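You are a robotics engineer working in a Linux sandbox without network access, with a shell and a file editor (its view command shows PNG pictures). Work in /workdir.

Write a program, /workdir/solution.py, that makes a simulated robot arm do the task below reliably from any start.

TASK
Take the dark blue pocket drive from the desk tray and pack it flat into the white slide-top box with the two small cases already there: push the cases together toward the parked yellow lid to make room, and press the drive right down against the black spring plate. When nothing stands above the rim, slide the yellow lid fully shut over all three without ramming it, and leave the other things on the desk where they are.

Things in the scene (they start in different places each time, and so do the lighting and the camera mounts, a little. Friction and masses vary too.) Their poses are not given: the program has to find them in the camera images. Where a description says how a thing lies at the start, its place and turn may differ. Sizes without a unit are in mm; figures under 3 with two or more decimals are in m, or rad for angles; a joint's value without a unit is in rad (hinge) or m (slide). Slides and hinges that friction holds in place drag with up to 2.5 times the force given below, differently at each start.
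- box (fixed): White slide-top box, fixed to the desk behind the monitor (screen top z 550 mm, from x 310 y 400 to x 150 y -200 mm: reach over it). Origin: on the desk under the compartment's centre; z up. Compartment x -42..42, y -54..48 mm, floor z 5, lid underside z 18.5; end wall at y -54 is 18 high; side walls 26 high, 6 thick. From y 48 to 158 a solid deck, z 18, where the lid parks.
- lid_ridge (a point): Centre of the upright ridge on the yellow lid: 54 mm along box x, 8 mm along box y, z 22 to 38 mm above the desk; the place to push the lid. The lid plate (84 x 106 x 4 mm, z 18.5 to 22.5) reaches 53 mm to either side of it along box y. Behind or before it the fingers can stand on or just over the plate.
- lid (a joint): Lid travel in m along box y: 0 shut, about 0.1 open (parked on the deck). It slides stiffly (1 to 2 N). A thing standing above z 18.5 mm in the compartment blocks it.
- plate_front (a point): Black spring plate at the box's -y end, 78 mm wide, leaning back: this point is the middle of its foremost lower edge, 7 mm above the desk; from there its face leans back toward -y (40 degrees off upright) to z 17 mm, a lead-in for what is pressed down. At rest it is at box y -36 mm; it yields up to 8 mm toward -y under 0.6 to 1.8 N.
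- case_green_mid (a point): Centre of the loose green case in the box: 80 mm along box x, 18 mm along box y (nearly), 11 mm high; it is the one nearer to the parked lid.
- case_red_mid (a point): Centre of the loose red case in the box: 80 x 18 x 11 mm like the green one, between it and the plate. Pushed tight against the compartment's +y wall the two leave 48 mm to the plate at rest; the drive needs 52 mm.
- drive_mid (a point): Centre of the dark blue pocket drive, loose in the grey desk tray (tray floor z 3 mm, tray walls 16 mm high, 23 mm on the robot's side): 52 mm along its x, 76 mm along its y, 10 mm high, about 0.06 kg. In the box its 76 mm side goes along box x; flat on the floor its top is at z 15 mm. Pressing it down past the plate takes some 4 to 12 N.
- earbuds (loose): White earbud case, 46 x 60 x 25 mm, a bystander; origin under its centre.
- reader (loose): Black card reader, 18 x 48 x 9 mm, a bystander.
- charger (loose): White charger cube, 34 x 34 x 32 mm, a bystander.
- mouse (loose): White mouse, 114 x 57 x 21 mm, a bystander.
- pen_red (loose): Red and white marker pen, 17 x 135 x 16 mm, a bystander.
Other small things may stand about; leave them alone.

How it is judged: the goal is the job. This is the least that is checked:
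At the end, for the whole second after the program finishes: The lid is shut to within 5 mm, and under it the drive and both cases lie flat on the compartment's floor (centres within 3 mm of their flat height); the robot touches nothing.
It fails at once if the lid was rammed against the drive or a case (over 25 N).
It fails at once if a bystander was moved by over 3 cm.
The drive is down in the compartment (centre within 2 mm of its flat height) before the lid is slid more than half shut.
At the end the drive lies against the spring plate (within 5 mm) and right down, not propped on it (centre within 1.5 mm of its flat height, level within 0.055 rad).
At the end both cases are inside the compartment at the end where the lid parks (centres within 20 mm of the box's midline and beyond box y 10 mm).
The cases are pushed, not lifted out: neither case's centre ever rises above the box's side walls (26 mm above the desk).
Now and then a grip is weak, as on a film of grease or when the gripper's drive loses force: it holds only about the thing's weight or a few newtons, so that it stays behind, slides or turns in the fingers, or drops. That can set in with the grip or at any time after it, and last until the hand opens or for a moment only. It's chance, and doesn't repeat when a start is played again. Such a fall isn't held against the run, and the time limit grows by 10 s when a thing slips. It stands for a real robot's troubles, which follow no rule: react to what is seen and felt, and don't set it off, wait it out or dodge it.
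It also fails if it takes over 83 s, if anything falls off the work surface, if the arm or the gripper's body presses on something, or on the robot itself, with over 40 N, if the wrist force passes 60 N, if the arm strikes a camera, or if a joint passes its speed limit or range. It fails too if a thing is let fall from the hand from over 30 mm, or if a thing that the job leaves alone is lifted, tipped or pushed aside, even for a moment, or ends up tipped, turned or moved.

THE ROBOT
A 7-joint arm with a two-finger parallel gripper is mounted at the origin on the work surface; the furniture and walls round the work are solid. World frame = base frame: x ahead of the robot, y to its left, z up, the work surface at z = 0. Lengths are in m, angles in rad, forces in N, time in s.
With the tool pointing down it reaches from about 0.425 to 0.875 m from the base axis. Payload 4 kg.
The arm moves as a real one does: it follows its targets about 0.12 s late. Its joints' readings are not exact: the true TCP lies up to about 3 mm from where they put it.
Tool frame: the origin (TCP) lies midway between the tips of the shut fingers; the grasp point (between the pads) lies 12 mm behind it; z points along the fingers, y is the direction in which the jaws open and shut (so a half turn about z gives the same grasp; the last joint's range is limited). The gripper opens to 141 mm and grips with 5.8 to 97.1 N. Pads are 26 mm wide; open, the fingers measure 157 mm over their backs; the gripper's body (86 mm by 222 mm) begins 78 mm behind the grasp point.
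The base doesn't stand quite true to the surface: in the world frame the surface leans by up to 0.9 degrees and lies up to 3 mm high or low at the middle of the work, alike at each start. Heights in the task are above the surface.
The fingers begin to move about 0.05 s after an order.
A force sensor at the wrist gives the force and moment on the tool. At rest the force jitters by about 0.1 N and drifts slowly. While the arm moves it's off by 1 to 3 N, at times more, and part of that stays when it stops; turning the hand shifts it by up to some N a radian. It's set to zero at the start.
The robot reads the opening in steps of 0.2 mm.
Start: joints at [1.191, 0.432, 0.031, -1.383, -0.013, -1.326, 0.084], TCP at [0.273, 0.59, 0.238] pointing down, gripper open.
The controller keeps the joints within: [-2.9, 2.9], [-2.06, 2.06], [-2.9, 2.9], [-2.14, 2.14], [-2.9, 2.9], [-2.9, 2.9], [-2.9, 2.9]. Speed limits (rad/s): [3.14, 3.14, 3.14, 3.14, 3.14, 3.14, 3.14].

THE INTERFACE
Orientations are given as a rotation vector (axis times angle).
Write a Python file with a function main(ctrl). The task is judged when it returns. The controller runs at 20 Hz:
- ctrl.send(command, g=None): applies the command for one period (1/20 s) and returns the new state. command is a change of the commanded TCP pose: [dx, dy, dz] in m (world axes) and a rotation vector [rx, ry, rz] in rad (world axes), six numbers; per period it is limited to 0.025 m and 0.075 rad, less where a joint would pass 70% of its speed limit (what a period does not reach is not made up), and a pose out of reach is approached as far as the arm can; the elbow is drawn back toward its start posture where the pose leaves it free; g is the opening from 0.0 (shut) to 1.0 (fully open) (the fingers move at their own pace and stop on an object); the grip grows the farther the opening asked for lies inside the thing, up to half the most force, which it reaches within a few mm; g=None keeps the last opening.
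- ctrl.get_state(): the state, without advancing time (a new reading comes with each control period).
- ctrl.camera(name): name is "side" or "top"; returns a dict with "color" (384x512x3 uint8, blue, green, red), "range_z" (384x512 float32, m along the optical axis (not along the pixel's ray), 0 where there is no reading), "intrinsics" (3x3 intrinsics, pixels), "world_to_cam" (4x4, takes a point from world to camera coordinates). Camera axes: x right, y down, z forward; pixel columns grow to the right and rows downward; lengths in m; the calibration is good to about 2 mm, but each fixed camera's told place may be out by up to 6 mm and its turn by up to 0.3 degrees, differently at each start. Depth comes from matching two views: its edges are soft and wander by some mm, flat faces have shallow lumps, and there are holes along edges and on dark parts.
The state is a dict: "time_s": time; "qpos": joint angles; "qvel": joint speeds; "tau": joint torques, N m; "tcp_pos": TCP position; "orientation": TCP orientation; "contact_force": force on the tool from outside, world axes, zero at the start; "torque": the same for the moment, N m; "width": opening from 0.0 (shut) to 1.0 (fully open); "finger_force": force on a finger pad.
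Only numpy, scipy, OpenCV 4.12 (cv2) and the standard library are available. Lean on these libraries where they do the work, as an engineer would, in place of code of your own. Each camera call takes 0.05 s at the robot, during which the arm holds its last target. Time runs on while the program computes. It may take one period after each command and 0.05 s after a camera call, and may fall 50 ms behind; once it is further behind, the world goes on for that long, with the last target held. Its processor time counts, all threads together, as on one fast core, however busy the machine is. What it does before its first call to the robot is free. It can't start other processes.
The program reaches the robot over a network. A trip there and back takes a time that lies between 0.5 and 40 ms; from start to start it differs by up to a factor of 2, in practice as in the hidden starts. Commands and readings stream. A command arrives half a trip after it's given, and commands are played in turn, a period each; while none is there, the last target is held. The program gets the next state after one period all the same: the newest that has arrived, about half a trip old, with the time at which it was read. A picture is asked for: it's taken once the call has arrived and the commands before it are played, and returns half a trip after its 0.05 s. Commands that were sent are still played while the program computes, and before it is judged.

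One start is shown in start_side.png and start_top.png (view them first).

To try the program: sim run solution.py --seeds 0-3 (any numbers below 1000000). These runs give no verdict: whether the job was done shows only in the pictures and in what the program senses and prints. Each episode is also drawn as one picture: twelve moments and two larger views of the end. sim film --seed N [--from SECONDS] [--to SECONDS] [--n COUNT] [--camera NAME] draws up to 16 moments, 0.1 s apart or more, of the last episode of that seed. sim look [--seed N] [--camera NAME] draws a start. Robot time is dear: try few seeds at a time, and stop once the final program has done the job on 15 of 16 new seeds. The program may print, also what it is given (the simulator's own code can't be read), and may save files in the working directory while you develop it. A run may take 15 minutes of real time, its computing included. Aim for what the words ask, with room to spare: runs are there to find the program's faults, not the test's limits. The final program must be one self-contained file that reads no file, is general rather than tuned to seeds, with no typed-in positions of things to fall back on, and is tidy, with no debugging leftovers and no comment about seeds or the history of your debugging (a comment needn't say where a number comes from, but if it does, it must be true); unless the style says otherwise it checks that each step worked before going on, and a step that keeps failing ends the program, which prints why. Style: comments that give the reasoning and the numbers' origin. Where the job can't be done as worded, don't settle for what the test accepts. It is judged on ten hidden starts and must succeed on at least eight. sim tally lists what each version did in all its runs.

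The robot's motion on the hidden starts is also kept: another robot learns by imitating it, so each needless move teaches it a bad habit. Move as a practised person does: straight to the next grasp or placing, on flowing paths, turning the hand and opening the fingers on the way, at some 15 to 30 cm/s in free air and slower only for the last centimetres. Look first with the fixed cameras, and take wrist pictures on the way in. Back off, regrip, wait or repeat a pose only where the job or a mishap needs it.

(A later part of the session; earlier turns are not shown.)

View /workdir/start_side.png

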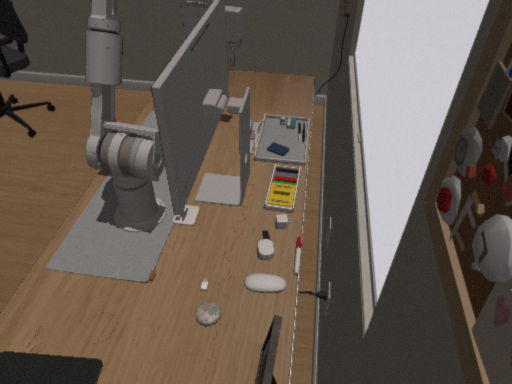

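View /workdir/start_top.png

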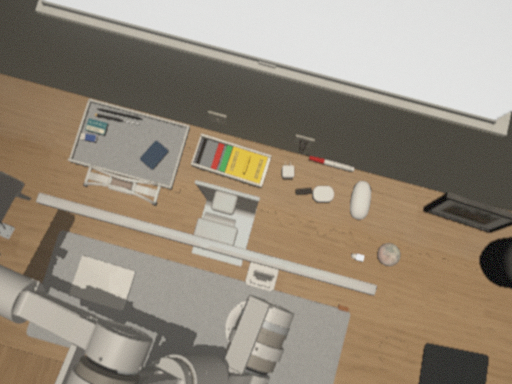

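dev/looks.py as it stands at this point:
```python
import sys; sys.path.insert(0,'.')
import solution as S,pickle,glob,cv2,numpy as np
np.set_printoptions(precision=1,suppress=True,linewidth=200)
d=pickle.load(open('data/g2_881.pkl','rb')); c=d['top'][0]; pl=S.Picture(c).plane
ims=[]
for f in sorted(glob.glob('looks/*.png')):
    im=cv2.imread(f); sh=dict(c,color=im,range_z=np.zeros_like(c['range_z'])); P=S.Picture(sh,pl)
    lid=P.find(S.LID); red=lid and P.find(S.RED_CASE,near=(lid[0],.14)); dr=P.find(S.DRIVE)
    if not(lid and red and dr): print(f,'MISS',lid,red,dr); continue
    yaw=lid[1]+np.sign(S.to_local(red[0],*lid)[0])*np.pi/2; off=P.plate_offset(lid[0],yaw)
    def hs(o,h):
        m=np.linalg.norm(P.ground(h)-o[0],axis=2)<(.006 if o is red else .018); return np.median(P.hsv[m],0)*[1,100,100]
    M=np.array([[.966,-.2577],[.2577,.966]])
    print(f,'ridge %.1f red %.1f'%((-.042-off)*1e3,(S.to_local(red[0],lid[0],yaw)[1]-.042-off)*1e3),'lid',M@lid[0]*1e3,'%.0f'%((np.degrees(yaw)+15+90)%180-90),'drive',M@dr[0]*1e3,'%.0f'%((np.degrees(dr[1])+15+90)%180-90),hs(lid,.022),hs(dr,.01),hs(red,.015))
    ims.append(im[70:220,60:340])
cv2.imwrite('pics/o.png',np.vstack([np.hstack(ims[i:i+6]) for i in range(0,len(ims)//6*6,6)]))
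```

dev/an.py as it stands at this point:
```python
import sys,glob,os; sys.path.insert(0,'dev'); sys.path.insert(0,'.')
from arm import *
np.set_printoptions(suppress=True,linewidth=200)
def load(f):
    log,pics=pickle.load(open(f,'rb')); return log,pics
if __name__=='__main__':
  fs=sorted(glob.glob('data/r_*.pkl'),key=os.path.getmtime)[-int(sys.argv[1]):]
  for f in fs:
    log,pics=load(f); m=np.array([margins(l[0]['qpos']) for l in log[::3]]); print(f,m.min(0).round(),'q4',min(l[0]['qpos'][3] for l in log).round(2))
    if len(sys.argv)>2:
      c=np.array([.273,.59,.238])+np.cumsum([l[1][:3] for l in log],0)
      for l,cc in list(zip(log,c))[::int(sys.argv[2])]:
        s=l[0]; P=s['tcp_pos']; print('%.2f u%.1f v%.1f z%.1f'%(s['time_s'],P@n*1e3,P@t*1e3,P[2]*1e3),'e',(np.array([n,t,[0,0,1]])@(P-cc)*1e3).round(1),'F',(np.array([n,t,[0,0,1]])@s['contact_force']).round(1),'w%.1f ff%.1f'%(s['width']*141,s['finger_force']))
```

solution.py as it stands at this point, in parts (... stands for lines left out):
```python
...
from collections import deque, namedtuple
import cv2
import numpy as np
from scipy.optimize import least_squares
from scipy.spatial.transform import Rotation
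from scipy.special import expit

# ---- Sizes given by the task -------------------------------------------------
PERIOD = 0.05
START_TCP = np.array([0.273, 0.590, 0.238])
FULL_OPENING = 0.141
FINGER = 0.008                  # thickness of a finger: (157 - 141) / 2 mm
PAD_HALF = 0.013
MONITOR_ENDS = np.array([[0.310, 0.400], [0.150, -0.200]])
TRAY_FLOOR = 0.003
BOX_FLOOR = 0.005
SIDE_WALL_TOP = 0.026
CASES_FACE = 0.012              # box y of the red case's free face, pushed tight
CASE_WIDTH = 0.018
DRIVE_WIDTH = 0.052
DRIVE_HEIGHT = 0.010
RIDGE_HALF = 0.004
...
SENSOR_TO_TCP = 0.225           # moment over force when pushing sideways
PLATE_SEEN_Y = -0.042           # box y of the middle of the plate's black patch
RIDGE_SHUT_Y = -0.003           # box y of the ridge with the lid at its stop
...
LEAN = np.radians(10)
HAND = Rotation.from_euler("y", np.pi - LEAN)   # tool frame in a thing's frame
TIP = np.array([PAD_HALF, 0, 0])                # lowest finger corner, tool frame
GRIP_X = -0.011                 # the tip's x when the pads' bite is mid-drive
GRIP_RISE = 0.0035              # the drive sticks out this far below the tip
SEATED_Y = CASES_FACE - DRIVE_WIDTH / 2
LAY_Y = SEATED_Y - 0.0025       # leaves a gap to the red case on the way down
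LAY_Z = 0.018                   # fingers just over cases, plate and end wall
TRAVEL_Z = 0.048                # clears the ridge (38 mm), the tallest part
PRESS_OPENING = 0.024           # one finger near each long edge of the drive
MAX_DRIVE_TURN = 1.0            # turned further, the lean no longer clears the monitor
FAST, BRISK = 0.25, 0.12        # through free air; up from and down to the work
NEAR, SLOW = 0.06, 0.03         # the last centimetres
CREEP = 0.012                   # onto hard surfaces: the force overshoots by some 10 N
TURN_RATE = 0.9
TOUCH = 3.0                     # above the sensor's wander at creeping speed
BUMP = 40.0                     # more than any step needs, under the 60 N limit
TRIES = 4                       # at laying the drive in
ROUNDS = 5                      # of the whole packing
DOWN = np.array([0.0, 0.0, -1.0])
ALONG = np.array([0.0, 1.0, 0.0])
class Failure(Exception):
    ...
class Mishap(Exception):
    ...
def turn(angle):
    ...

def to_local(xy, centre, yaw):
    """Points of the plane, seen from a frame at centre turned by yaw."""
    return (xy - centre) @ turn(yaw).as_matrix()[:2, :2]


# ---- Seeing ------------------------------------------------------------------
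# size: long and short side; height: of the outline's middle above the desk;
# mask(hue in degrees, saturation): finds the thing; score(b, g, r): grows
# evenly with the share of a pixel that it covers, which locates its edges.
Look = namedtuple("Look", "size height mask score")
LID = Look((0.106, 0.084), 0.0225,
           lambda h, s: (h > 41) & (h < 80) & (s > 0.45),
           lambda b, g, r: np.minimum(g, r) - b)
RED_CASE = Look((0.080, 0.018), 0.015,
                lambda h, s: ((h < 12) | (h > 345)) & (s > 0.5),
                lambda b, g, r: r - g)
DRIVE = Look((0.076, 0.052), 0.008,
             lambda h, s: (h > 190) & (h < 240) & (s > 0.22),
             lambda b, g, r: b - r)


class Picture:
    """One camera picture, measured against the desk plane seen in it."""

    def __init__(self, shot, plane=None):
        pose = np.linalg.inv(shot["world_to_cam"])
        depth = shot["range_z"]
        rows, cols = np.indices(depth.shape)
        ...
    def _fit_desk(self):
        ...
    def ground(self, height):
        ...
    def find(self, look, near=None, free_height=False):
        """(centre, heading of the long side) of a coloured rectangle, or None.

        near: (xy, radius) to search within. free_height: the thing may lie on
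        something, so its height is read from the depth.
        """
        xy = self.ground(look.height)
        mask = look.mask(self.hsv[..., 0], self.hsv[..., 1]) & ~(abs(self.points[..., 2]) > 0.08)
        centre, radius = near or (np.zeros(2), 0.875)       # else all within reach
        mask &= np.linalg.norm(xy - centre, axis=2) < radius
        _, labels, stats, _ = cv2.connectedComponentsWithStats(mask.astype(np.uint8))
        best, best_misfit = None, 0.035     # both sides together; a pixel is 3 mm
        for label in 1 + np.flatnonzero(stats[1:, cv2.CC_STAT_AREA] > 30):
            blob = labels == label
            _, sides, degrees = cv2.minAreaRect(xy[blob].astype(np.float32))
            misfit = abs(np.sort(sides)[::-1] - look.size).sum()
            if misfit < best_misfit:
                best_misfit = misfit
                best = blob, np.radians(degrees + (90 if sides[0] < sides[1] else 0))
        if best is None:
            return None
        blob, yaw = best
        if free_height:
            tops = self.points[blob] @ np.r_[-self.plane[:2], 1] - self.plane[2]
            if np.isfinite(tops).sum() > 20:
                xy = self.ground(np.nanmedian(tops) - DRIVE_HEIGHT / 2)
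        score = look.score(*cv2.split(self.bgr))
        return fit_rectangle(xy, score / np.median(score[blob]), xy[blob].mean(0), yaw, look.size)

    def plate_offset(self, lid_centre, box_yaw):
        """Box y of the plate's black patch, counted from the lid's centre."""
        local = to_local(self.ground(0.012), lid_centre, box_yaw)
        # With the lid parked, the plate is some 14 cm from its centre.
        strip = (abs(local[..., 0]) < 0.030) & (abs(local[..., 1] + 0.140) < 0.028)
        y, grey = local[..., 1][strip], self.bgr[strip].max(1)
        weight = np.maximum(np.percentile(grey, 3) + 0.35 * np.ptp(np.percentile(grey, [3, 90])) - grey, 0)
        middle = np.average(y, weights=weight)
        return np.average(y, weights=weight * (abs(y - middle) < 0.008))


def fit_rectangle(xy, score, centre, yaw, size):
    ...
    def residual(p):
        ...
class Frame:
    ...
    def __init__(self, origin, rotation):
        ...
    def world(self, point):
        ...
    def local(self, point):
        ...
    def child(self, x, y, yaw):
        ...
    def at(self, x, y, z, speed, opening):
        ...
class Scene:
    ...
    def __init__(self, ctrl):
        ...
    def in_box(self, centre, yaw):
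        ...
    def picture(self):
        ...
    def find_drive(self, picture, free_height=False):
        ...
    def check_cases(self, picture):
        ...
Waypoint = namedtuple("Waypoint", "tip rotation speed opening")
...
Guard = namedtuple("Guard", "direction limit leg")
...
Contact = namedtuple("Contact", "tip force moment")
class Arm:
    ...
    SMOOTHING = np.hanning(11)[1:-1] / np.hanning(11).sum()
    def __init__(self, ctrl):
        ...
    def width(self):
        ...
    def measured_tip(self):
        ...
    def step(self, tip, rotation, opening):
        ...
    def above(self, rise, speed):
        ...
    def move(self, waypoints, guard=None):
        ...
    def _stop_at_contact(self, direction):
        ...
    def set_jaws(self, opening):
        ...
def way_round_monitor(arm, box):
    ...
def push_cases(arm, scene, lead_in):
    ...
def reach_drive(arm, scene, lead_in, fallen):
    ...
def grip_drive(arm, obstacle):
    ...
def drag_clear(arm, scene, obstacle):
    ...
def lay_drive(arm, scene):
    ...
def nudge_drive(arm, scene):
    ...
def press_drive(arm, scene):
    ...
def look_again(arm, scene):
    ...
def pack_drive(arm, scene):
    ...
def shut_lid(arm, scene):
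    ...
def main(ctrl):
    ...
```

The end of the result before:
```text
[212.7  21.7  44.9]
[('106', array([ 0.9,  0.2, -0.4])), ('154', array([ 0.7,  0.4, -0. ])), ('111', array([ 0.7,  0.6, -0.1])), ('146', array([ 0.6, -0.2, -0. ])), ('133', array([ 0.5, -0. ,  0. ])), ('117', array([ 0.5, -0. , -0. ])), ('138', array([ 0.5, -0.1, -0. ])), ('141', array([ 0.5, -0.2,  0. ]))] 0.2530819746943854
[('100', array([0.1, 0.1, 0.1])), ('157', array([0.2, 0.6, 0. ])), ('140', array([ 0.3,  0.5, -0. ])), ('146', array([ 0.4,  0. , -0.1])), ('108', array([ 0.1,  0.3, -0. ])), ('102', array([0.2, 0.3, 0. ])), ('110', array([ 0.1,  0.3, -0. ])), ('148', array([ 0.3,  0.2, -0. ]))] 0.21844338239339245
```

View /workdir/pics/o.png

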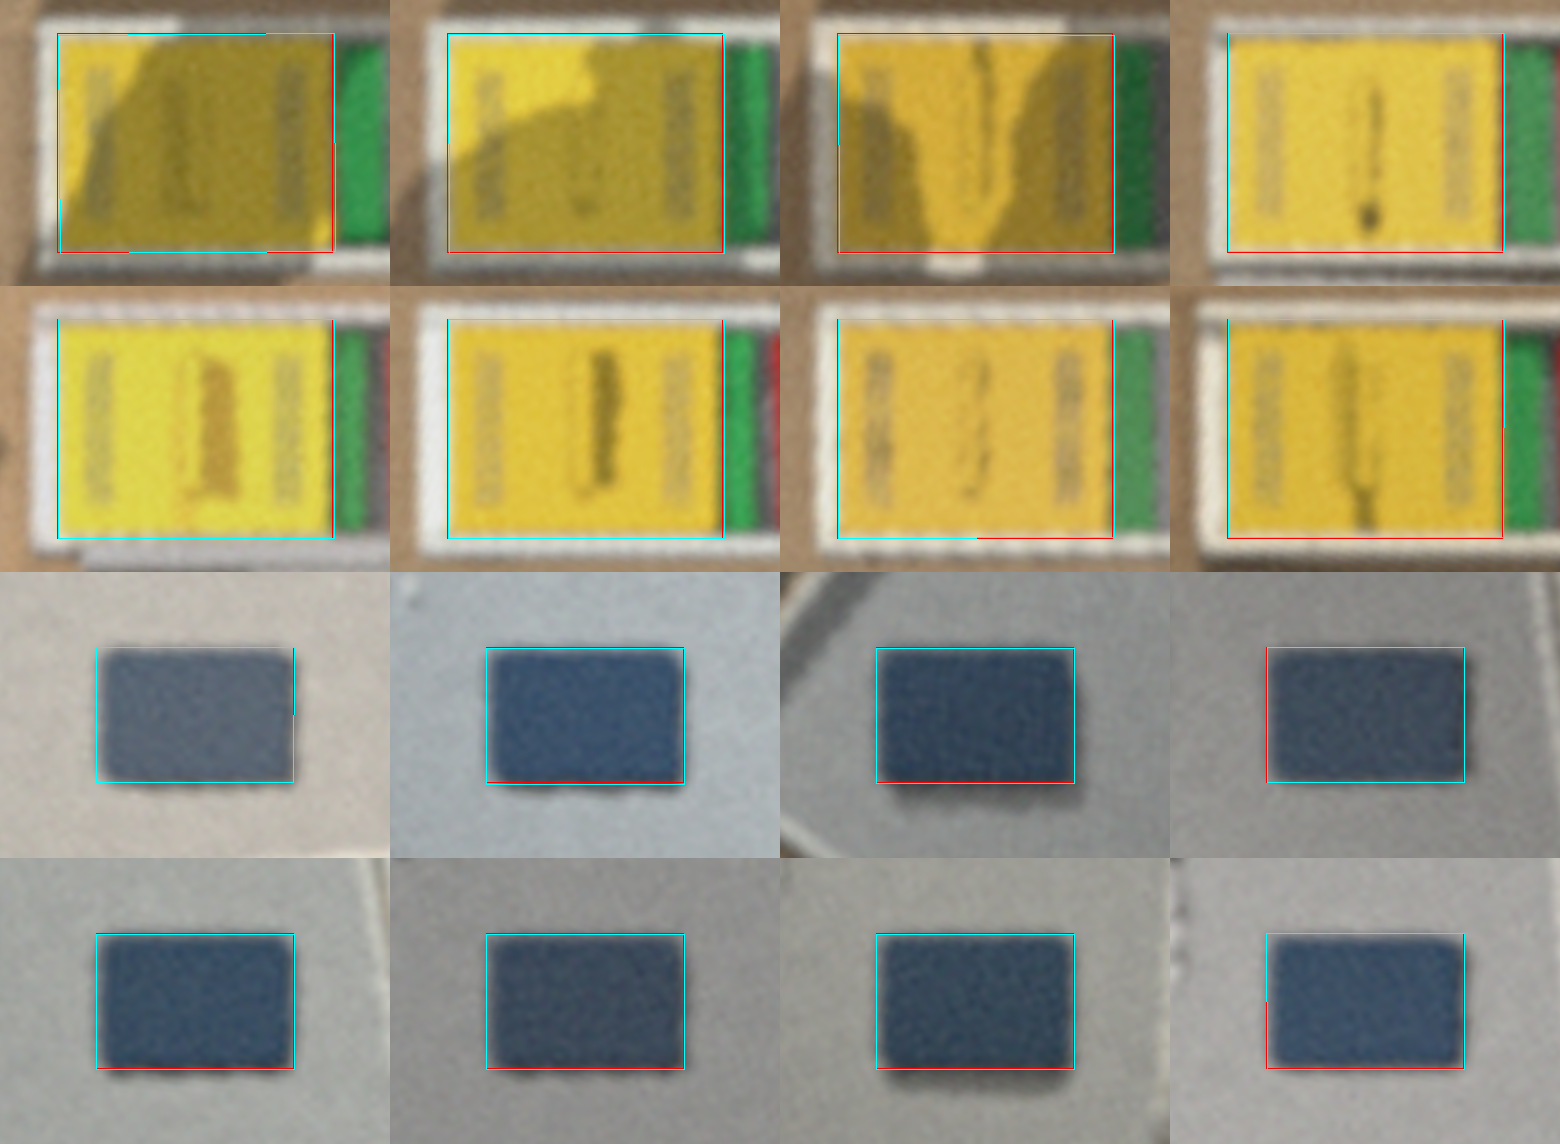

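```bash
cd /workdir; python3 - <<'E'
s=open('solution.py').read()
old=s[s.index("# size: long and short side"):s.index("class Picture")]
new='''# size: long and short side; height: of the outline's middle above the desk;
# hue: middle and tolerance in degrees; saturations: thresholds to try, as glare
# washes colours out; score(b, g, r): grows evenly with the share of a pixel
# that the thing covers, which locates its edges.
Look = namedtuple("Look", "size height hue saturations score")
LID = Look((0.106, 0.084), 0.0225, (60, 20), (0.45, 0.33), lambda b, g, r: np.minimum(g, r) - b)
RED_CASE = Look((0.080, 0.018), 0.015, (0, 13), (0.50, 0.38), lambda b, g, r: r - g)
DRIVE = Look((0.076, 0.052), 0.008, (220, 30), (0.24, 0.17, 0.11), lambda b, g, r: b - r)


'''
s=s.replace(old,new)
old=s[s.index("        mask = look.mask("):s.index("        if best is None:")]
new='''        centre, radius = near or (np.zeros(2), REACH)
        mask = (abs((self.hsv[..., 0] - look.hue[0] + 180) % 360 - 180) < look.hue[1]) \\
            & (np.linalg.norm(xy - centre, axis=2) < radius) \\
            & ~(abs(self.points[..., 2]) > 0.08)            # near the desk, or a depth hole
        best, best_misfit = None, 0.035     # both sides together; a pixel is 3 mm
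        for saturation in look.saturations:
            _, labels, stats, _ = cv2.connectedComponentsWithStats(
                (mask & (self.hsv[..., 1] > saturation)).astype(np.uint8))
            for label in 1 + np.flatnonzero(stats[1:, cv2.CC_STAT_AREA] > 80):
                blob = labels == label
                _, sides, degrees = cv2.minAreaRect(xy[blob].astype(np.float32))
                misfit = abs(np.sort(sides)[::-1] - look.size).sum()
                if misfit < best_misfit:
                    best_misfit = misfit
                    best = blob, np.radians(degrees + (90 if sides[0] < sides[1] else 0))
'''
s=s.replace(old,new)
s=s.replace("FULL_OPENING = 0.141","REACH = 0.875\nFULL_OPENING = 0.141")
old=s[s.index("        weight = np.maximum(np.percentile"):s.index("        middle = np.average")]
s=s.replace(old,'''        black, floor = np.percentile(grey, [3, 90])
        weight = np.maximum(black + 0.35 * (floor - black) - grey, 0)   # darker than a shadow
''')
open('solution.py','w').write(s)
E
python3 dev/looks.py | awk '/MISS/{m++} {n++} END{print n,"pictures",m+0,"missed"}'; python3 dev/looks.py | egrep '100|106|111|135|151'
sim run dev/wrap.py --seeds 100,106,111,135 | grep -v drawn; python3 dev/an.py 4
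```

```bash
cd /workdir; cat solution.py
```

```text
60 pictures 0 missed
looks/100.png ridge 95.6 red 8.5 lid [422.  149.3] -7 drive [409.3 433.5] 6 [58.6 57.8 90.5] [212.7  21.7  44.9] [ 5.4 66.7 90.9]
looks/104.png ridge 91.3 red 2.1 lid [449.1 111.6] -4 drive [425.1 452.1] 13 [51.2 67.1 87.2] [210.6  39.4  34.9] [ 2.1 72.7 75.7]
looks/106.png ridge 96.2 red 5.9 lid [420.3 132.1] -2 drive [391.6 515.6] 23 [49.2 69.3 56.4] [210.9  39.   36.6] [ 1.9 77.8 73.8]
looks/111.png ridge 94.4 red 3.9 lid [447.7 145.7] 3 drive [389.4 443. ] -15 [44.9 72.1 78.2] [208.4  34.9  32.5] [ 1.6 74.7 50.7]
looks/113.png ridge 90.3 red 4.4 lid [449.2 135.8] -1 drive [419.8 432.3] -12 [58.2 59.5 86.1] [212.9  33.   42.4] [ 3.2 66.5 86.9]
looks/115.png ridge 87.3 red 2.2 lid [444.9 135.2] 4 drive [395.3 454.9] 5 [59.4 63.2 85.4] [211.2  41.4  43. ] [ 2.1 72.8 85.6]
looks/124.png ridge 91.4 red 3.2 lid [417.5 151.9] 4 drive [379.  424.6] 3 [57.4 63.7 91.1] [209.2  39.2  38.3] [ 2.  73.9 85.2]
looks/135.png ridge 88.8 red 5.9 lid [474.3 154.6] 5 drive [430.2 438.5] 27 [45.7 69.8 87.1] [209.4  23.   34.1] [ 3.6 74.8 82.6]
looks/151.png ridge 90.9 red 1.2 lid [466.7 157.6] 2 drive [441.6 436.9] 7 [48.7 60.4 53.9] [212.5  24.1  34.9] [ 4.3 65.7 60.1]
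seed 100: ran (19.95 s, 0.08 s of it while the program computed)
  peaks (forces smoothed over 0.04 s; joint_speed as a share of its limit): {'wrist_N': 21.56, 'joint_speed': 0.16}
  printed:
    seen ridge 97.1 red 9.0 drive [  45.7 -186.4   12.1] uv [409.2 392.9]
     4.7 push_cases [  0.4 -17.9   3.1] F [0.8 0.4 5.5] M [-2.5 -5.9 -1. ]
     5.5 push_cases [ 0.7 -6.3  8.2] F [ 2.1 -7.  -0.3] M [-11.8   4.6  -9.7]
     8.0 reach_drive [  35.  -188.5    7.5]
       red 20.3 drive [  45.7 -186.4   12.1]
       grip 51.2 49 N [  35.4 -188.8    6.9]
     11.1 lay_drive [-10.6 -16.4  18.9]
     13.4 press_drive [  0.6 -13.7  14.1] F [ 0.   0.1 15.2] M [ 1.9 -1.1 -0.3]
     17.5 shut_lid [ 0.3  8.8 27.5] F [0.6 7.7 3.2] M [ 0.9 -6.7 15.2]
    Done: the drive is packed and the lid is shut.
    /workdir/data/r_217446_2821.pkl
seed 106: ran (21.12 s, 0.1 s of it while the program computed)
  peaks (forces smoothed over 0.04 s; joint_speed as a share of its limit): {'wrist_N': 21.9, 'joint_speed': 0.17}
  printed:
    seen ridge 97.3 red 6.4 drive [  39.4 -288.1   24.4] uv [398.  482.1]
     4.5 push_cases [  0.4 -20.7   6.2] F [ 0.2 -0.1  3.9] M [-0.   0.1  0. ]
     5.9 push_cases [ 1.5 -0.3  8.6] F [ 0.7 -6.1  0.3] M [-12.2  -5.8  -5.3]
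     8.8 reach_drive [  28.8 -292.1    7.6]
       red 20.2 drive [  39.4 -288.1   24.4]
       grip 51.2 49 N [  29.8 -292.7    7.1]
     12.2 lay_drive [-10.6 -16.5  18.9]
     14.6 press_drive [  0.9 -14.2  14. ] F [-0.  -0.5 15.3] M [ 9.8 -2.3  0.8]
     18.7 shut_lid [ 1.1  8.8 27.4] F [0.7 7.1 1.9] M [-7.4  2.7  7.2]
    Done: the drive is packed and the lid is shut.
    /workdir/data/r_217445_2823.pkl
seed 111: ran (20.51 s, 0.09 s of it while the program computed)
  peaks (forces smoothed over 0.04 s; joint_speed as a share of its limit): {'wrist_N': 19.99, 'joint_speed': 0.27}
  printed:
    seen ridge 94.8 red 4.1 drive [  42.9 -206.7  -18.3] uv [401.9 439.4]
     4.7 push_cases [  0.4 -22.9   1.5] F [0.4 0.2 4.1] M [-4.7  0.1 -1.5]
     6.0 push_cases [ 1.8 -4.4  8.6] F [ 1.5 -6.7 -0.6] M [-4.   4.4 -6.3]
     8.6 reach_drive [  32.5 -203.1    7.5]
       red 19.9 drive [  42.9 -206.7  -18.3]
       grip 51.2 49 N [  33.  -203.2    6.6]
     11.7 lay_drive [-10.5 -16.5  18.9]
     14.0 press_drive [  0.7 -13.9  14.1] F [ 0.3 -0.2 14.5] M [-3.6 -1.9 -2.9]
     18.1 shut_lid [ 0.2  8.8 27.5] F [0.9 7.1 2.4] M [-5.3  0.8 14. ]
    Done: the drive is packed and the lid is shut.
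    /workdir/data/r_217445_2826.pkl
seed 135: ran (20.61 s, 0.11 s of it while the program computed)
  peaks (forces smoothed over 0.04 s; joint_speed as a share of its limit): {'wrist_N': 20.52, 'joint_speed': 0.16}
  printed:
    seen ridge 91.3 red 6.7 drive [  21.1 -201.    22.4] uv [402.3 421.8]
     4.9 push_cases [  0.4 -20.3   0.1] F [ 0.6 -0.   5.3] M [ 1.6 -8.6  0.1]
     6.4 push_cases [1.5 0.9 8.6] F [ 1.3 -7.   0.3] M [-1.2  5.9 -5.7]
     9.0 reach_drive [  10.9 -204.9    7.5]
       red 20.8 drive [  21.1 -201.    22.4]
       grip 51.1 49 N [  11.5 -205.1    7. ]
     12.0 lay_drive [-10.6 -16.4  18.8]
     14.4 press_drive [  0.9 -14.3  14.1] F [-0.1  0.  15. ] M [ 5.4 -2.4  0.7]
     18.2 shut_lid [ 0.8  8.7 27.4] F [-1.9  6.8 -2.6] M [1.  4.9 8.7]
    Done: the drive is packed and the lid is shut.
    /workdir/data/r_217444_2822.pkl
4 run
data/r_217444_2822.pkl [51. 30. 37. 23.] q4 -1.94
data/r_217445_2823.pkl [34. 23. 36. 16.] q4 -2.01
data/r_217445_2826.pkl [55. 30. 34. 24.] q4 -1.95
data/r_217446_2821.pkl [58. 38. 44. 31.] q4 -2.02
```

```text
"""Pack the pocket drive into the slide-top box and shut the lid.

Order of work: push the cases up to the lid's end, fetch the drive, lay it on
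the spring plate, press it down, slide the lid shut.

The cameras may be out by a centimetre, but by nearly the same amount all over
the work area. So they are trusted for where things lie relative to the box,
and the box itself is placed by touch while the cases are pushed.

Units are m, rad, N and s. "Box coordinates" are those of the task.
"""
from collections import deque, namedtuple

import cv2
import numpy as np
from scipy.optimize import least_squares
from scipy.spatial.transform import Rotation
from scipy.special import expit

# ---- Sizes given by the task -------------------------------------------------
PERIOD = 0.05
START_TCP = np.array([0.273, 0.590, 0.238])
REACH = 0.875
FULL_OPENING = 0.141
FINGER = 0.008                  # thickness of a finger: (157 - 141) / 2 mm
PAD_HALF = 0.013
MONITOR_ENDS = np.array([[0.310, 0.400], [0.150, -0.200]])
TRAY_FLOOR = 0.003
BOX_FLOOR = 0.005
SIDE_WALL_TOP = 0.026
CASES_FACE = 0.012              # box y of the red case's free face, pushed tight
CASE_WIDTH = 0.018
DRIVE_WIDTH = 0.052
DRIVE_HEIGHT = 0.010
RIDGE_HALF = 0.004

# ---- Measured on the robot ---------------------------------------------------
SENSOR_TO_TCP = 0.225           # moment over force when pushing sideways
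PLATE_SEEN_Y = -0.042           # box y of the middle of the plate's black patch
RIDGE_SHUT_Y = -0.003           # box y of the ridge with the lid at its stop

# ---- Choices -----------------------------------------------------------------
# With the hand upright, the forearm would lie on the monitor's top edge at the
# tray. Leaning the wrist away from the robot lifts it clear; much more lean
# would bring the elbow down on that edge. The lean is about the jaws' axis, so
# the pads stay parallel to the drive's sides.
LEAN = np.radians(10)
HAND = Rotation.from_euler("y", np.pi - LEAN)   # tool frame in a thing's frame
TIP = np.array([PAD_HALF, 0, 0])                # lowest finger corner, tool frame
GRIP_X = -0.011                 # the tip's x when the pads' bite is mid-drive
GRIP_RISE = 0.0035              # the drive sticks out this far below the tip
SEATED_Y = CASES_FACE - DRIVE_WIDTH / 2
LAY_Y = SEATED_Y - 0.0025       # leaves a gap to the red case on the way down
LAY_Z = 0.018                   # fingers just over cases, plate and end wall
TRAVEL_Z = 0.048                # clears the ridge (38 mm), the tallest part
PRESS_OPENING = 0.024           # one finger near each long edge of the drive

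MAX_DRIVE_TURN = 1.0            # turned further, the lean no longer clears the monitor

FAST, BRISK = 0.25, 0.12        # through free air; up from and down to the work
NEAR, SLOW = 0.06, 0.03         # the last centimetres
CREEP = 0.012                   # onto hard surfaces: the force overshoots by some 10 N
TURN_RATE = 0.9
TOUCH = 3.0                     # above the sensor's wander at creeping speed
BUMP = 40.0                     # more than any step needs, under the 60 N limit
TRIES = 4                       # at laying the drive in
ROUNDS = 5                      # of the whole packing

DOWN = np.array([0.0, 0.0, -1.0])
ALONG = np.array([0.0, 1.0, 0.0])


class Failure(Exception):
    """The job cannot go on; the message says why."""


class Mishap(Exception):
    """A step went wrong in a way that a fresh look and another try may mend."""


def turn(angle):
    return Rotation.from_euler("z", angle)


def to_local(xy, centre, yaw):
    """Points of the plane, seen from a frame at centre turned by yaw."""
    return (xy - centre) @ turn(yaw).as_matrix()[:2, :2]


# ---- Seeing ------------------------------------------------------------------
# size: long and short side; height: of the outline's middle above the desk;
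# hue: middle and tolerance in degrees; saturations: thresholds to try, as glare
# washes colours out; score(b, g, r): grows evenly with the share of a pixel
# that the thing covers, which locates its edges.
Look = namedtuple("Look", "size height hue saturations score")
LID = Look((0.106, 0.084), 0.0225, (60, 20), (0.45, 0.33), lambda b, g, r: np.minimum(g, r) - b)
RED_CASE = Look((0.080, 0.018), 0.015, (0, 13), (0.50, 0.38), lambda b, g, r: r - g)
DRIVE = Look((0.076, 0.052), 0.008, (220, 30), (0.24, 0.17, 0.11), lambda b, g, r: b - r)


class Picture:
    """One camera picture, measured against the desk plane seen in it."""

    def __init__(self, shot, plane=None):
        pose = np.linalg.inv(shot["world_to_cam"])
        depth = shot["range_z"]
        rows, cols = np.indices(depth.shape)
        self.eye = pose[:3, 3]
        self.rays = np.dstack([cols, rows, np.ones_like(rows)]) @ (
            pose[:3, :3] @ np.linalg.inv(shot["intrinsics"])).T
        self.points = self.eye + self.rays * np.where(depth > 0, depth, np.nan)[..., None]
        self.bgr = shot["color"].astype(np.float32)
        self.hsv = cv2.cvtColor(cv2.GaussianBlur(self.bgr, (0, 0), 0.8) / 255, cv2.COLOR_BGR2HSV)
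        self.plane = self._fit_desk() if plane is None else plane

    def _fit_desk(self):
        """(a, b, c) of z = a x + b y + c, from the wood-coloured points near z 0."""
        points, bgr = self.points[::2, ::2], self.bgr[::2, ::2]
        points = points[(abs(points[..., 2]) < 0.03) & (bgr[..., 2] > 1.2 * bgr[..., 0])
                        & (np.hypot(points[..., 0], points[..., 1]) < 0.8)]
        if len(points) < 200:
            raise Failure("the desk is not visible")
        design = np.c_[points[:, :2], np.ones(len(points))]
        keep = slice(None)
        for tolerance in (0.010, 0.006, 0.005, 0.005):      # depth noise is 2.5 mm
            plane = np.linalg.lstsq(design[keep], points[keep, 2], rcond=None)[0]
            keep = abs(design @ plane - points[:, 2]) < tolerance
        return plane

    def ground(self, height):
        """World xy of each pixel, were it that high above the desk."""
        normal = np.r_[-self.plane[:2], 1]
        reach = (self.plane[2] + height - self.eye @ normal) / (self.rays @ normal)
        return self.eye[:2] + self.rays[..., :2] * reach[..., None]

    def find(self, look, near=None, free_height=False):
        """(centre, heading of the long side) of a coloured rectangle, or None.

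        near: (xy, radius) to search within. free_height: the thing may lie on
        something, so its height is read from the depth.
        """
        xy = self.ground(look.height)
        centre, radius = near or (np.zeros(2), REACH)
        mask = (abs((self.hsv[..., 0] - look.hue[0] + 180) % 360 - 180) < look.hue[1]) \
            & (np.linalg.norm(xy - centre, axis=2) < radius) \
            & ~(abs(self.points[..., 2]) > 0.08)            # near the desk, or a depth hole
        best, best_misfit = None, 0.035     # both sides together; a pixel is 3 mm
        for saturation in look.saturations:
            _, labels, stats, _ = cv2.connectedComponentsWithStats(
                (mask & (self.hsv[..., 1] > saturation)).astype(np.uint8))
            for label in 1 + np.flatnonzero(stats[1:, cv2.CC_STAT_AREA] > 80):
                blob = labels == label
                _, sides, degrees = cv2.minAreaRect(xy[blob].astype(np.float32))
                misfit = abs(np.sort(sides)[::-1] - look.size).sum()
                if misfit < best_misfit:
                    best_misfit = misfit
                    best = blob, np.radians(degrees + (90 if sides[0] < sides[1] else 0))
        if best is None:
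            return None
        blob, yaw = best
        if free_height:
            tops = self.points[blob] @ np.r_[-self.plane[:2], 1] - self.plane[2]
            if np.isfinite(tops).sum() > 20:
                xy = self.ground(np.nanmedian(tops) - DRIVE_HEIGHT / 2)
        score = look.score(*cv2.split(self.bgr))
        return fit_rectangle(xy, score / np.median(score[blob]), xy[blob].mean(0), yaw, look.size)

    def plate_offset(self, lid_centre, box_yaw):
        """Box y of the plate's black patch, counted from the lid's centre."""
        local = to_local(self.ground(0.012), lid_centre, box_yaw)
        # With the lid parked, the plate is some 14 cm from its centre.
        strip = (abs(local[..., 0]) < 0.030) & (abs(local[..., 1] + 0.140) < 0.028)
        y, grey = local[..., 1][strip], self.bgr[strip].max(1)
        black, floor = np.percentile(grey, [3, 90])
        weight = np.maximum(black + 0.35 * (floor - black) - grey, 0)   # darker than a shadow
        middle = np.average(y, weights=weight)
        return np.average(y, weights=weight * (abs(y - middle) < 0.008))


def fit_rectangle(xy, score, centre, yaw, size):
    """Sub-pixel centre and heading of a blurred rectangle that scores 1 on 0."""
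    half = np.array(size) / 2
    window = (abs(to_local(xy, centre, yaw)) < half + 0.008).all(2)
    xy, score = xy[window], score[window]

    def residual(p):
        inside = expit((p[3:5] - abs(to_local(xy, p[:2], p[2]))) / 0.0013)  # half-pixel blur
        return p[5] + p[6] * inside.prod(1) - score

    p = least_squares(residual, np.r_[centre, yaw, half, 0, 1], loss="soft_l1", f_scale=0.1,
                      x_scale=[1e-3, 1e-3, 0.03, 1e-3, 1e-3, 0.1, 0.1]).x
    return p[:2], p[2]


class Frame:
    """A frame standing on the desk, in the robot's coordinates."""

    def __init__(self, origin, rotation):
        self.origin, self.rotation = origin, rotation

    def world(self, point):
        return self.origin + self.rotation.apply(point)

    def local(self, point):
        return self.rotation.inv().apply(point - self.origin)

    def child(self, x, y, yaw):
        return Frame(self.world([x, y, 0]), self.rotation * turn(yaw))

    def at(self, x, y, z, speed, opening):
        """A waypoint with the jaws along this frame's y."""
        return Waypoint(self.world([x, y, z]), self.rotation * HAND, speed, opening)


class Scene:
    """The box's frame, and what the top camera sees relative to it."""

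    def __init__(self, ctrl):
        self.ctrl = ctrl
        top, side = Picture(ctrl.camera("top")), Picture(ctrl.camera("side"))
        self.plane = top.plane
        lid = top.find(LID)
        if lid is None:
            raise Failure("the yellow lid was not found")
        lid_centre, lid_yaw = lid
        red = top.find(RED_CASE, near=(lid_centre, 0.14))
        if red is None:
            raise Failure("the red case was not found")

        # Box y runs along the lid's long side, away from the red case.
        towards_red = np.sign(to_local(red[0], lid_centre, lid_yaw)[0])
        self.seen_yaw = lid_yaw + towards_red * np.pi / 2
        self.ridge_y = PLATE_SEEN_Y - top.plate_offset(lid_centre, self.seen_yaw)
        self.seen_origin = lid_centre - turn(self.seen_yaw).apply(self.ridge_y * ALONG)[:2]
        self.red_y = self.in_box(*red)[1]
        self.cases_tight = False
        self.drive = self.find_drive(top)
        if self.drive is None:
            raise Failure("the drive was not found")

        # The cameras err independently, the slanting side view about twice as
        # much. Their guess of the desk's height is as good as the nominal z 0.
        origin, plane = self.seen_origin, (top.plane + side.plane) / 2
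        second_look = side.find(LID, near=(lid_centre, 0.10))
        if second_look is not None:
            origin = origin + (second_look[0] - lid_centre) / 4
        slope = Rotation.from_rotvec([plane[1], -plane[0], 0])
        self.box = Frame(np.r_[origin, plane @ np.r_[origin, 1] / 2], slope * turn(self.seen_yaw))

    def in_box(self, centre, yaw):
        """Box x, y and the smallest turn from box x, of a thing in a top picture."""
        x, y = to_local(centre, self.seen_origin, self.seen_yaw)
        return x, y, (yaw - self.seen_yaw + np.pi / 2) % np.pi - np.pi / 2

    def picture(self):
        return Picture(self.ctrl.camera("top"), self.plane)

    def find_drive(self, picture, free_height=False):
        seen = picture.find(DRIVE, free_height=free_height)
        return seen and self.in_box(*seen)

    def check_cases(self, picture):
        """Note whether the cases leave room for the drive, if the red one is in view."""
        seen = picture.find(RED_CASE, near=(self.seen_origin, 0.08))
        if seen is not None:
            self.red_y = self.in_box(*seen)[1]
            self.cases_tight = self.red_y - CASE_WIDTH / 2 > LAY_Y + DRIVE_WIDTH / 2 - 0.001


# ---- Moving ------------------------------------------------------------------
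# The leg that ends at a waypoint is run at its speed; tip is the place of TIP.
Waypoint = namedtuple("Waypoint", "tip rotation speed opening")
# Stop once the force against a world direction passes limit, from leg `leg` on.
Guard = namedtuple("Guard", "direction limit leg")
# Where the tip stopped, and the force and the moment about the tip met there.
Contact = namedtuple("Contact", "tip force moment")


class Arm:
    """Runs the finger tip along rounded paths and stops it on contact."""

    SMOOTHING = np.hanning(11)[1:-1] / np.hanning(11).sum()

    def __init__(self, ctrl):
        self.ctrl = ctrl
        self.state = ctrl.get_state()
        # Commands add up from the nominal start, which the first reading
        # misses by some mm because the arm sags at rest.
        read = Rotation.from_rotvec(self.state["orientation"])
        self.rotation = Rotation.align_vectors([DOWN], [read.apply([0, 0, 1])])[0] * read
        self.tip = START_TCP + self.rotation.apply(TIP)
        self.opening = FULL_OPENING
        self.holding = False
        self.wrenches = deque([np.zeros(6)], maxlen=9)

    @property
    def width(self):
        return self.state["width"] * FULL_OPENING

    @property
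    def measured_tip(self):
        return self.state["tcp_pos"] + Rotation.from_rotvec(self.state["orientation"]).apply(TIP)

    def step(self, tip, rotation, opening):
        shift = (tip - rotation.apply(TIP)) - (self.tip - self.rotation.apply(TIP))
        spin = (rotation * self.rotation.inv()).as_rotvec()
        self.state = self.ctrl.send(np.r_[shift, spin], opening / FULL_OPENING)
        self.tip, self.rotation, self.opening = tip, rotation, opening
        self.wrenches.append(np.r_[self.state["contact_force"], self.state["torque"]])

    def above(self, rise, speed):
        """A waypoint straight above the tip."""
        return Waypoint(self.tip - rise * DOWN, self.rotation, speed, self.opening)

    def move(self, waypoints, guard=None):
        """Follow the waypoints. Returns the Contact that tripped the guard, if any."""
        start = self.rotation
        knots = np.array([np.r_[self.tip, 0, 0, 0, self.opening]] + [
            np.r_[w.tip, (w.rotation * start.inv()).as_rotvec(), w.opening] for w in waypoints])
        legs = np.diff(knots, axis=0)
        durations = np.maximum.reduce([
            np.linalg.norm(legs[:, :3], axis=1) / [w.speed for w in waypoints],
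            np.linalg.norm(legs[:, 3:6], axis=1) / TURN_RATE,
< truncated 2 characters >          abs(legs[:, 6]) / 0.13 + 1e-3])             # the jaws' own pace
        times = np.r_[0, np.cumsum(durations)]
        # A moving average over the polyline rounds corners and speed changes.
        span = len(self.SMOOTHING) - 1
        ticks = np.arange(1 - span, np.ceil(times[-1] / PERIOD) + span + 1) * PERIOD
        path = np.transpose([np.convolve(np.interp(ticks, times, column), self.SMOOTHING, "valid")
                             for column in knots.T])
        armed = int(times[:-1][guard.leg] / PERIOD) + span // 2 if guard else len(path)
        zero = None
        for i, p in enumerate(path):
            # The sensor's offset wanders, so it is taken anew as the guarded leg
            # begins, and again if the last contact had not yet eased off by then.
            recent = np.median(list(self.wrenches)[-5:], axis=0)[:3]
            if i == armed or (i > armed and (recent - zero) @ guard.direction > 1.5):
                zero = recent
            self.step(p[:3], Rotation.from_rotvec(p[3:6]) * start, float(np.clip(p[6], 0, FULL_OPENING)))
            if self.holding and self.width < DRIVE_WIDTH - 0.005:
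                self.holding = False
                raise Mishap("the drive slipped from the fingers")
            if np.linalg.norm(self.state["contact_force"]) > BUMP:
                self.step(self.measured_tip, self.rotation, self.opening)
                raise Failure("the hand ran into something")
            if zero is not None and (zero - self.state["contact_force"]) @ guard.direction > guard.limit:
                return self._stop_at_contact(guard.direction)
        return None

    def _stop_at_contact(self, direction):
        # Judged against the readings just before, so that drift cancels.
        force, moment = np.split(self.wrenches[-1] - np.median(list(self.wrenches)[:5], axis=0), 2)
        lever = self.rotation.apply(TIP + [0, 0, SENSOR_TO_TCP])
        contact = Contact(self.measured_tip, force, moment - np.cross(lever, force))
        # The target has run ahead into the obstacle: take it back.
        ahead = (self.tip - contact.tip) @ direction
        self.step(self.tip - ahead * direction, self.rotation, self.opening)
        return contact

    def set_jaws(self, opening):
        """Move the fingers alone and wait until they have stopped."""
        widths = []
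        while len(widths) < 5 or (np.ptp(widths[-3:]) > 0.0005 and len(widths) < 30):
            self.step(self.tip, self.rotation, opening)
            widths.append(self.width)


# ---- The job -----------------------------------------------------------------
def way_round_monitor(arm, box):
    """A waypoint that takes the hand past the monitor's near end, half turned."""
    along = MONITOR_ENDS[0] - MONITOR_ENDS[1]
    along /= np.linalg.norm(along)
    behind = np.array([along[1], -along[0]])
    # Keeps the hand's body 5 cm from the screen; at the starting height the
    # forearm passes about as far above it.
    xy = MONITOR_ENDS[0] + 0.10 * along + 0.18 * behind
    half_turn = Rotation.from_rotvec((box.rotation * HAND * arm.rotation.inv()).as_rotvec() / 2)
    return Waypoint(np.r_[xy, arm.tip[2] - 0.01], half_turn * arm.rotation, FAST, FULL_OPENING / 2)


def push_cases(arm, scene, lead_in):
    """Push both cases to the lid's end with shut fingers; correct the box's z and y.

    Like the other steps, it starts with the waypoints of lead_in and returns
    its own way out, so that leaving one place and reaching the next is one move.
    """
    box = scene.box
    # Enter 10 mm short of the red case, for the cameras' error; erring the
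    # other way only meets the plate's slope.
    entry = scene.red_y - CASE_WIDTH / 2 - 0.010 - FINGER
    lead_in = lead_in + [box.at(0, entry, 0.055, FAST, 0)]
    # The tops of case and plate feel alike, so a miss is followed up both ways.
    for y in (entry, entry + 0.008, entry - 0.008):
        floor = arm.move(lead_in + [box.at(0, y, 0.025, BRISK, 0),
                                    box.at(0, y, BOX_FLOOR + 0.005, SLOW, 0),
                                    box.at(0, y, BOX_FLOOR - 0.014, CREEP, 0)],
                         Guard(box.rotation.apply(DOWN), TOUCH, -2))
        if floor is None:
            raise Failure("the box's floor was not felt")
        height = box.local(floor.tip)[2]
        _, sideways, upward = box.rotation.inv().apply(floor.force)
        # A case's top is 11 mm up; the plate's slope pushes toward +y.
        if height < BOX_FLOOR + 0.0045 and sideways < 0.4 * upward:
            break
        lead_in = [arm.above(0.012, NEAR)]
    else:
        raise Failure("the fingers did not get in between the plate and the red case")
    box.origin = box.world([0, 0, height - BOX_FLOOR])

    # Pushing low on the case keeps it from tipping or climbing.
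    z, tight = BOX_FLOOR + 0.003, CASES_FACE - FINGER
    stop = arm.move([box.at(0, y + 0.002, z, SLOW, 0),
                     box.at(0, max(tight - 0.009, y + 0.006), z, SLOW, 0),
                     box.at(0, tight + 0.026, z, 1.5 * CREEP, 0)],
                    Guard(box.rotation.apply(ALONG), 5.0, -2))
    error = stop and box.local(stop.tip)[1] - tight
    if stop is None or abs(error) > 0.020:      # more than camera and arm can be out
        raise Failure("the cases did not stop where the box's end should be")
    box.origin = box.world([0, error, 0])
    # Draw back before rising, or the pad would drag the red case up with it.
    return [box.at(0, tight - 0.010, z, SLOW, 0), box.at(0, tight - 0.014, 0.042, BRISK, 0)]


def reach_drive(arm, scene, lead_in, fallen):
    """Lower the open fingers on both sides of the drive. Returns what they met, if anything."""
    if scene.drive[2] > MAX_DRIVE_TURN:
        raise Failure("the drive lies so that the arm would touch the monitor to grip it")
    spot = scene.box.child(*scene.drive)
    # A fallen drive may lie on the bare desk, and close to a wall.
    z = GRIP_RISE + (0 if fallen else TRAY_FLOOR)
    opening = DRIVE_WIDTH + (0.013 if fallen else 0.020)
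    return arm.move(lead_in + [spot.at(GRIP_X, 0, 0.052, FAST, opening),
                               spot.at(GRIP_X, 0, 0.034 if fallen else 0.020, BRISK, opening),
                               spot.at(GRIP_X, 0, z, 1.5 * CREEP if fallen else SLOW, opening)],
                    Guard(spot.rotation.apply(DOWN), TOUCH, -1))


def grip_drive(arm, obstacle):
    """Shut the fingers. True if they hold the drive squarely and firmly."""
    if obstacle is not None:
        arm.move([arm.above(0.002, SLOW)])
    arm.set_jaws(DRIVE_WIDTH - 0.010)       # far enough inside for the full 48 N
    arm.holding = abs(arm.width - DRIVE_WIDTH) < 0.0025 and arm.state["finger_force"] > 10
    return arm.holding


def drag_clear(arm, scene, obstacle):
    """Draw the drive, by its top, away from the wall that one finger landed on."""
    spot = scene.box.child(*scene.drive)
    away = -np.sign(spot.rotation.inv().apply(obstacle.moment)[0])
    top = arm.move([arm.above(0.018, NEAR),
                    spot.at(0, 0.008 * away, 0.036, NEAR, 0),
                    spot.at(0, 0.008 * away, 0.006, 1.5 * CREEP, 0)],
                   Guard(spot.rotation.apply(DOWN), TOUCH, -1))
    if top is not None:
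        z = spot.local(top.tip)[2] - 0.0005             # keeps some pressure on it
        arm.move([spot.at(0, 0.030 * away, z, SLOW, 0)],
                 Guard(spot.rotation.apply(away * ALONG), 12.0, 0))


def lay_drive(arm, scene):
    """Carry the drive over and let it go with one edge on the plate."""
    box, grip, x = scene.box, arm.opening, GRIP_X
    _, y, z = box.local(arm.tip)
    # Low and in line with the box for the last stretch: should the drive slip,
    # it falls only a little, and between the side walls.
    lead_in = [arm.above(max(0.038 - z, 0.020), BRISK)]
    if y < LAY_Y - 0.100:
        lead_in.append(box.at(x, LAY_Y - 0.060, TRAVEL_Z, FAST, grip))
    lead_in.append(box.at(x, LAY_Y, TRAVEL_Z - 0.003, 0.7 * FAST, grip))
    for _ in range(TRIES):
        contact = arm.move(lead_in + [box.at(x, LAY_Y, 0.036, SLOW, grip),
                                      box.at(x, LAY_Y, LAY_Z, 2 * CREEP, grip)],
                           Guard(box.rotation.apply(DOWN), TOUCH, -1))
        if contact is None:
            break
        # The moment about box y is -(x of the contact) times the upward force.
        force, moment = box.rotation.inv().apply([contact.force, contact.moment])
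        contact_x = GRIP_X - moment[1] / force[2]
        height, at_an_end = box.local(contact.tip)[2], abs(contact_x) > 0.020
        if height < SIDE_WALL_TOP + (-0.002 if at_an_end else 0.002):
            break                           # resting on the plate, low enough to let go
        if at_an_end:                       # on a side wall; the play is 4 mm each way
            x -= 0.004 * np.sign(contact_x)
        lead_in = [arm.above(0.005, NEAR)]
    else:
        raise Failure("the drive does not go in between the side walls")
    arm.holding = False
    arm.set_jaws(DRIVE_WIDTH + 0.006)


def nudge_drive(arm, scene):
    """Shove a drive that lies between the side walls to its place, by its raised edge."""
    box, y = scene.box, scene.drive[1]
    wide, narrow = DRIVE_WIDTH + 0.016, DRIVE_WIDTH + 0.002
    # An edge caught on the red case must go well past it, against the spring,
    # and then down before it is let go; else the spring pushes it back on.
    goal = SEATED_Y - (0.0045 if y > LAY_Y + 0.001 else 0.001)
    down = Guard(box.rotation.apply(DOWN), TOUCH, -1)
    contact = arm.move([box.at(0, y, TRAVEL_Z + 0.004, FAST, wide),
                        box.at(0, y, 0.034, NEAR, wide),
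                        box.at(0, y, 0.022, SLOW, wide)], down)
    z = box.local(arm.tip)[2] + (0 if contact is None else 0.002)
    arm.move([box.at(0, goal, z, SLOW, narrow)],
             Guard(box.rotation.apply(np.sign(goal - y) * ALONG), 8.0, 0))
    arm.move([box.at(0, goal, LAY_Z - 0.001, CREEP, narrow)], down)
    arm.move([box.at(0, SEATED_Y, LAY_Z + 0.003, SLOW, wide)])


def press_drive(arm, scene):
    """Press the drive past the plate. True if its top ends at the flat height."""
    box, flat = scene.box, BOX_FLOOR + DRIVE_HEIGHT
    # The fingers close in only once they are over the drive's raised edge.
    contact = arm.move([arm.above(0.017, NEAR),
                        box.at(0, SEATED_Y, 0.033, NEAR, PRESS_OPENING),
                        box.at(0, SEATED_Y, flat + 0.004, SLOW, PRESS_OPENING),
                        box.at(0, SEATED_Y, flat - 0.010, CREEP, PRESS_OPENING)],
                       Guard(box.rotation.apply(DOWN), 15.0, -2))   # the plate takes up to 12 N
    # Under that load the tip reads up to 1 mm low.
    return contact is not None and -0.0025 < box.local(contact.tip)[2] - flat < 0.0004


def look_again(arm, scene):
    """Take the arm out of the top camera's way and find the drive anew."""
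    box = scene.box
    _, y, z = box.local(arm.tip)
    lead_in = [arm.above(max(TRAVEL_Z - z, 0.005), BRISK)]
    # The arm hides about 15 cm to either side of the hand.
    for view in (box.at(0, min(y + 0.21, 0.17), 0.09, FAST, DRIVE_WIDTH + 0.013),
                 box.at(0, -0.28, 0.15, FAST, DRIVE_WIDTH + 0.013)):
        arm.move(lead_in + [view])
        picture = scene.picture()
        scene.drive = scene.find_drive(picture, free_height=True)
        if scene.drive is not None:
            scene.check_cases(picture)
            return
        lead_in = []
    raise Failure("the drive is out of sight")


def pack_drive(arm, scene):
    """Make room and get the drive flat into the box, starting over after a mishap."""
    lead_in = [way_round_monitor(arm, scene.box)]
    fallen = nudged = False
    for _ in range(ROUNDS):
        x, y, yaw = scene.drive
        # Between the side walls and roughly in place, it needs no new grip.
        nudged = not nudged and abs(x) < 0.004 and abs(yaw) < 0.15 and -0.055 < y < 0.010
        try:
            if nudged:
                nudge_drive(arm, scene)
            else:
                if not scene.cases_tight:
                    lead_in = push_cases(arm, scene, lead_in)
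                    scene.cases_tight = True
                obstacle = reach_drive(arm, scene, lead_in, fallen)
                scene.check_cases(scene.picture())      # the box is in view from here
                if not scene.cases_tight:
                    print("The cases are not tight; pushing them again.")
                    lead_in = [arm.above(0.040, BRISK)]
                    continue
                if not grip_drive(arm, obstacle):
                    arm.set_jaws(DRIVE_WIDTH + 0.013)
                    on_wall = obstacle is not None and scene.box.local(obstacle.tip)[2] > 0.009
                    if on_wall and y < -0.060:          # outside the box
                        drag_clear(arm, scene, obstacle)
                    raise Mishap("no good grip on the drive")
                lay_drive(arm, scene)
            if press_drive(arm, scene):
                return
            raise Mishap("the drive did not go down flat")
        except Mishap as what:
            print(f"Mishap: {what}; looking again.")
            look_again(arm, scene)
            lead_in, fallen = [], True
    raise Failure(f"the drive is still not packed after {ROUNDS} rounds")


def shut_lid(arm, scene):
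    """Push the ridge from behind until the lid meets its stop, and lift away."""
    box, z = scene.box, 0.027               # between the plate's top and the ridge's
    behind = scene.ridge_y + RIDGE_HALF + FINGER + 0.007
    shut = RIDGE_SHUT_Y + RIDGE_HALF + FINGER
    lead_in = [arm.above(0.026, BRISK),
               box.at(0, 0.030, TRAVEL_Z + 0.004, FAST, 0.008),
               box.at(0, behind, TRAVEL_Z + 0.004, FAST, 0),
               box.at(0, behind + 0.002, z, NEAR, 0)]
    for speed in (NEAR, SLOW):
        # 10 N is well over the lid's drag (up to 5 N) and well under ramming (25 N).
        stop = arm.move(lead_in + [box.at(0, behind - 0.010, z, SLOW, 0),
                                   box.at(0, shut + 0.006, z, speed, 0),
                                   box.at(0, shut - 0.018, z, 2 * CREEP, 0)],
                        Guard(box.rotation.apply(-ALONG), 10.0, -3))
        y = box.local(arm.measured_tip)[1]
        is_shut = stop is not None and abs(y - shut) < 0.003
        behind = y + 0.010
        lead_in = [box.at(0, behind, z, SLOW, 0)]
        if is_shut:
            break
    arm.move(lead_in + [box.at(0, behind + 0.006, 0.070, BRISK, 0)])
    if not is_shut:
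        raise Failure(f"the lid stopped {1000 * (y - shut):.0f} mm short of shut")


def main(ctrl):
    try:
        scene = Scene(ctrl)
        arm = Arm(ctrl)
        pack_drive(arm, scene)
        shut_lid(arm, scene)
        print("Done: the drive is packed and the lid is shut.")
    except Failure as why:
        print(f"Stopped: {why}.")
```

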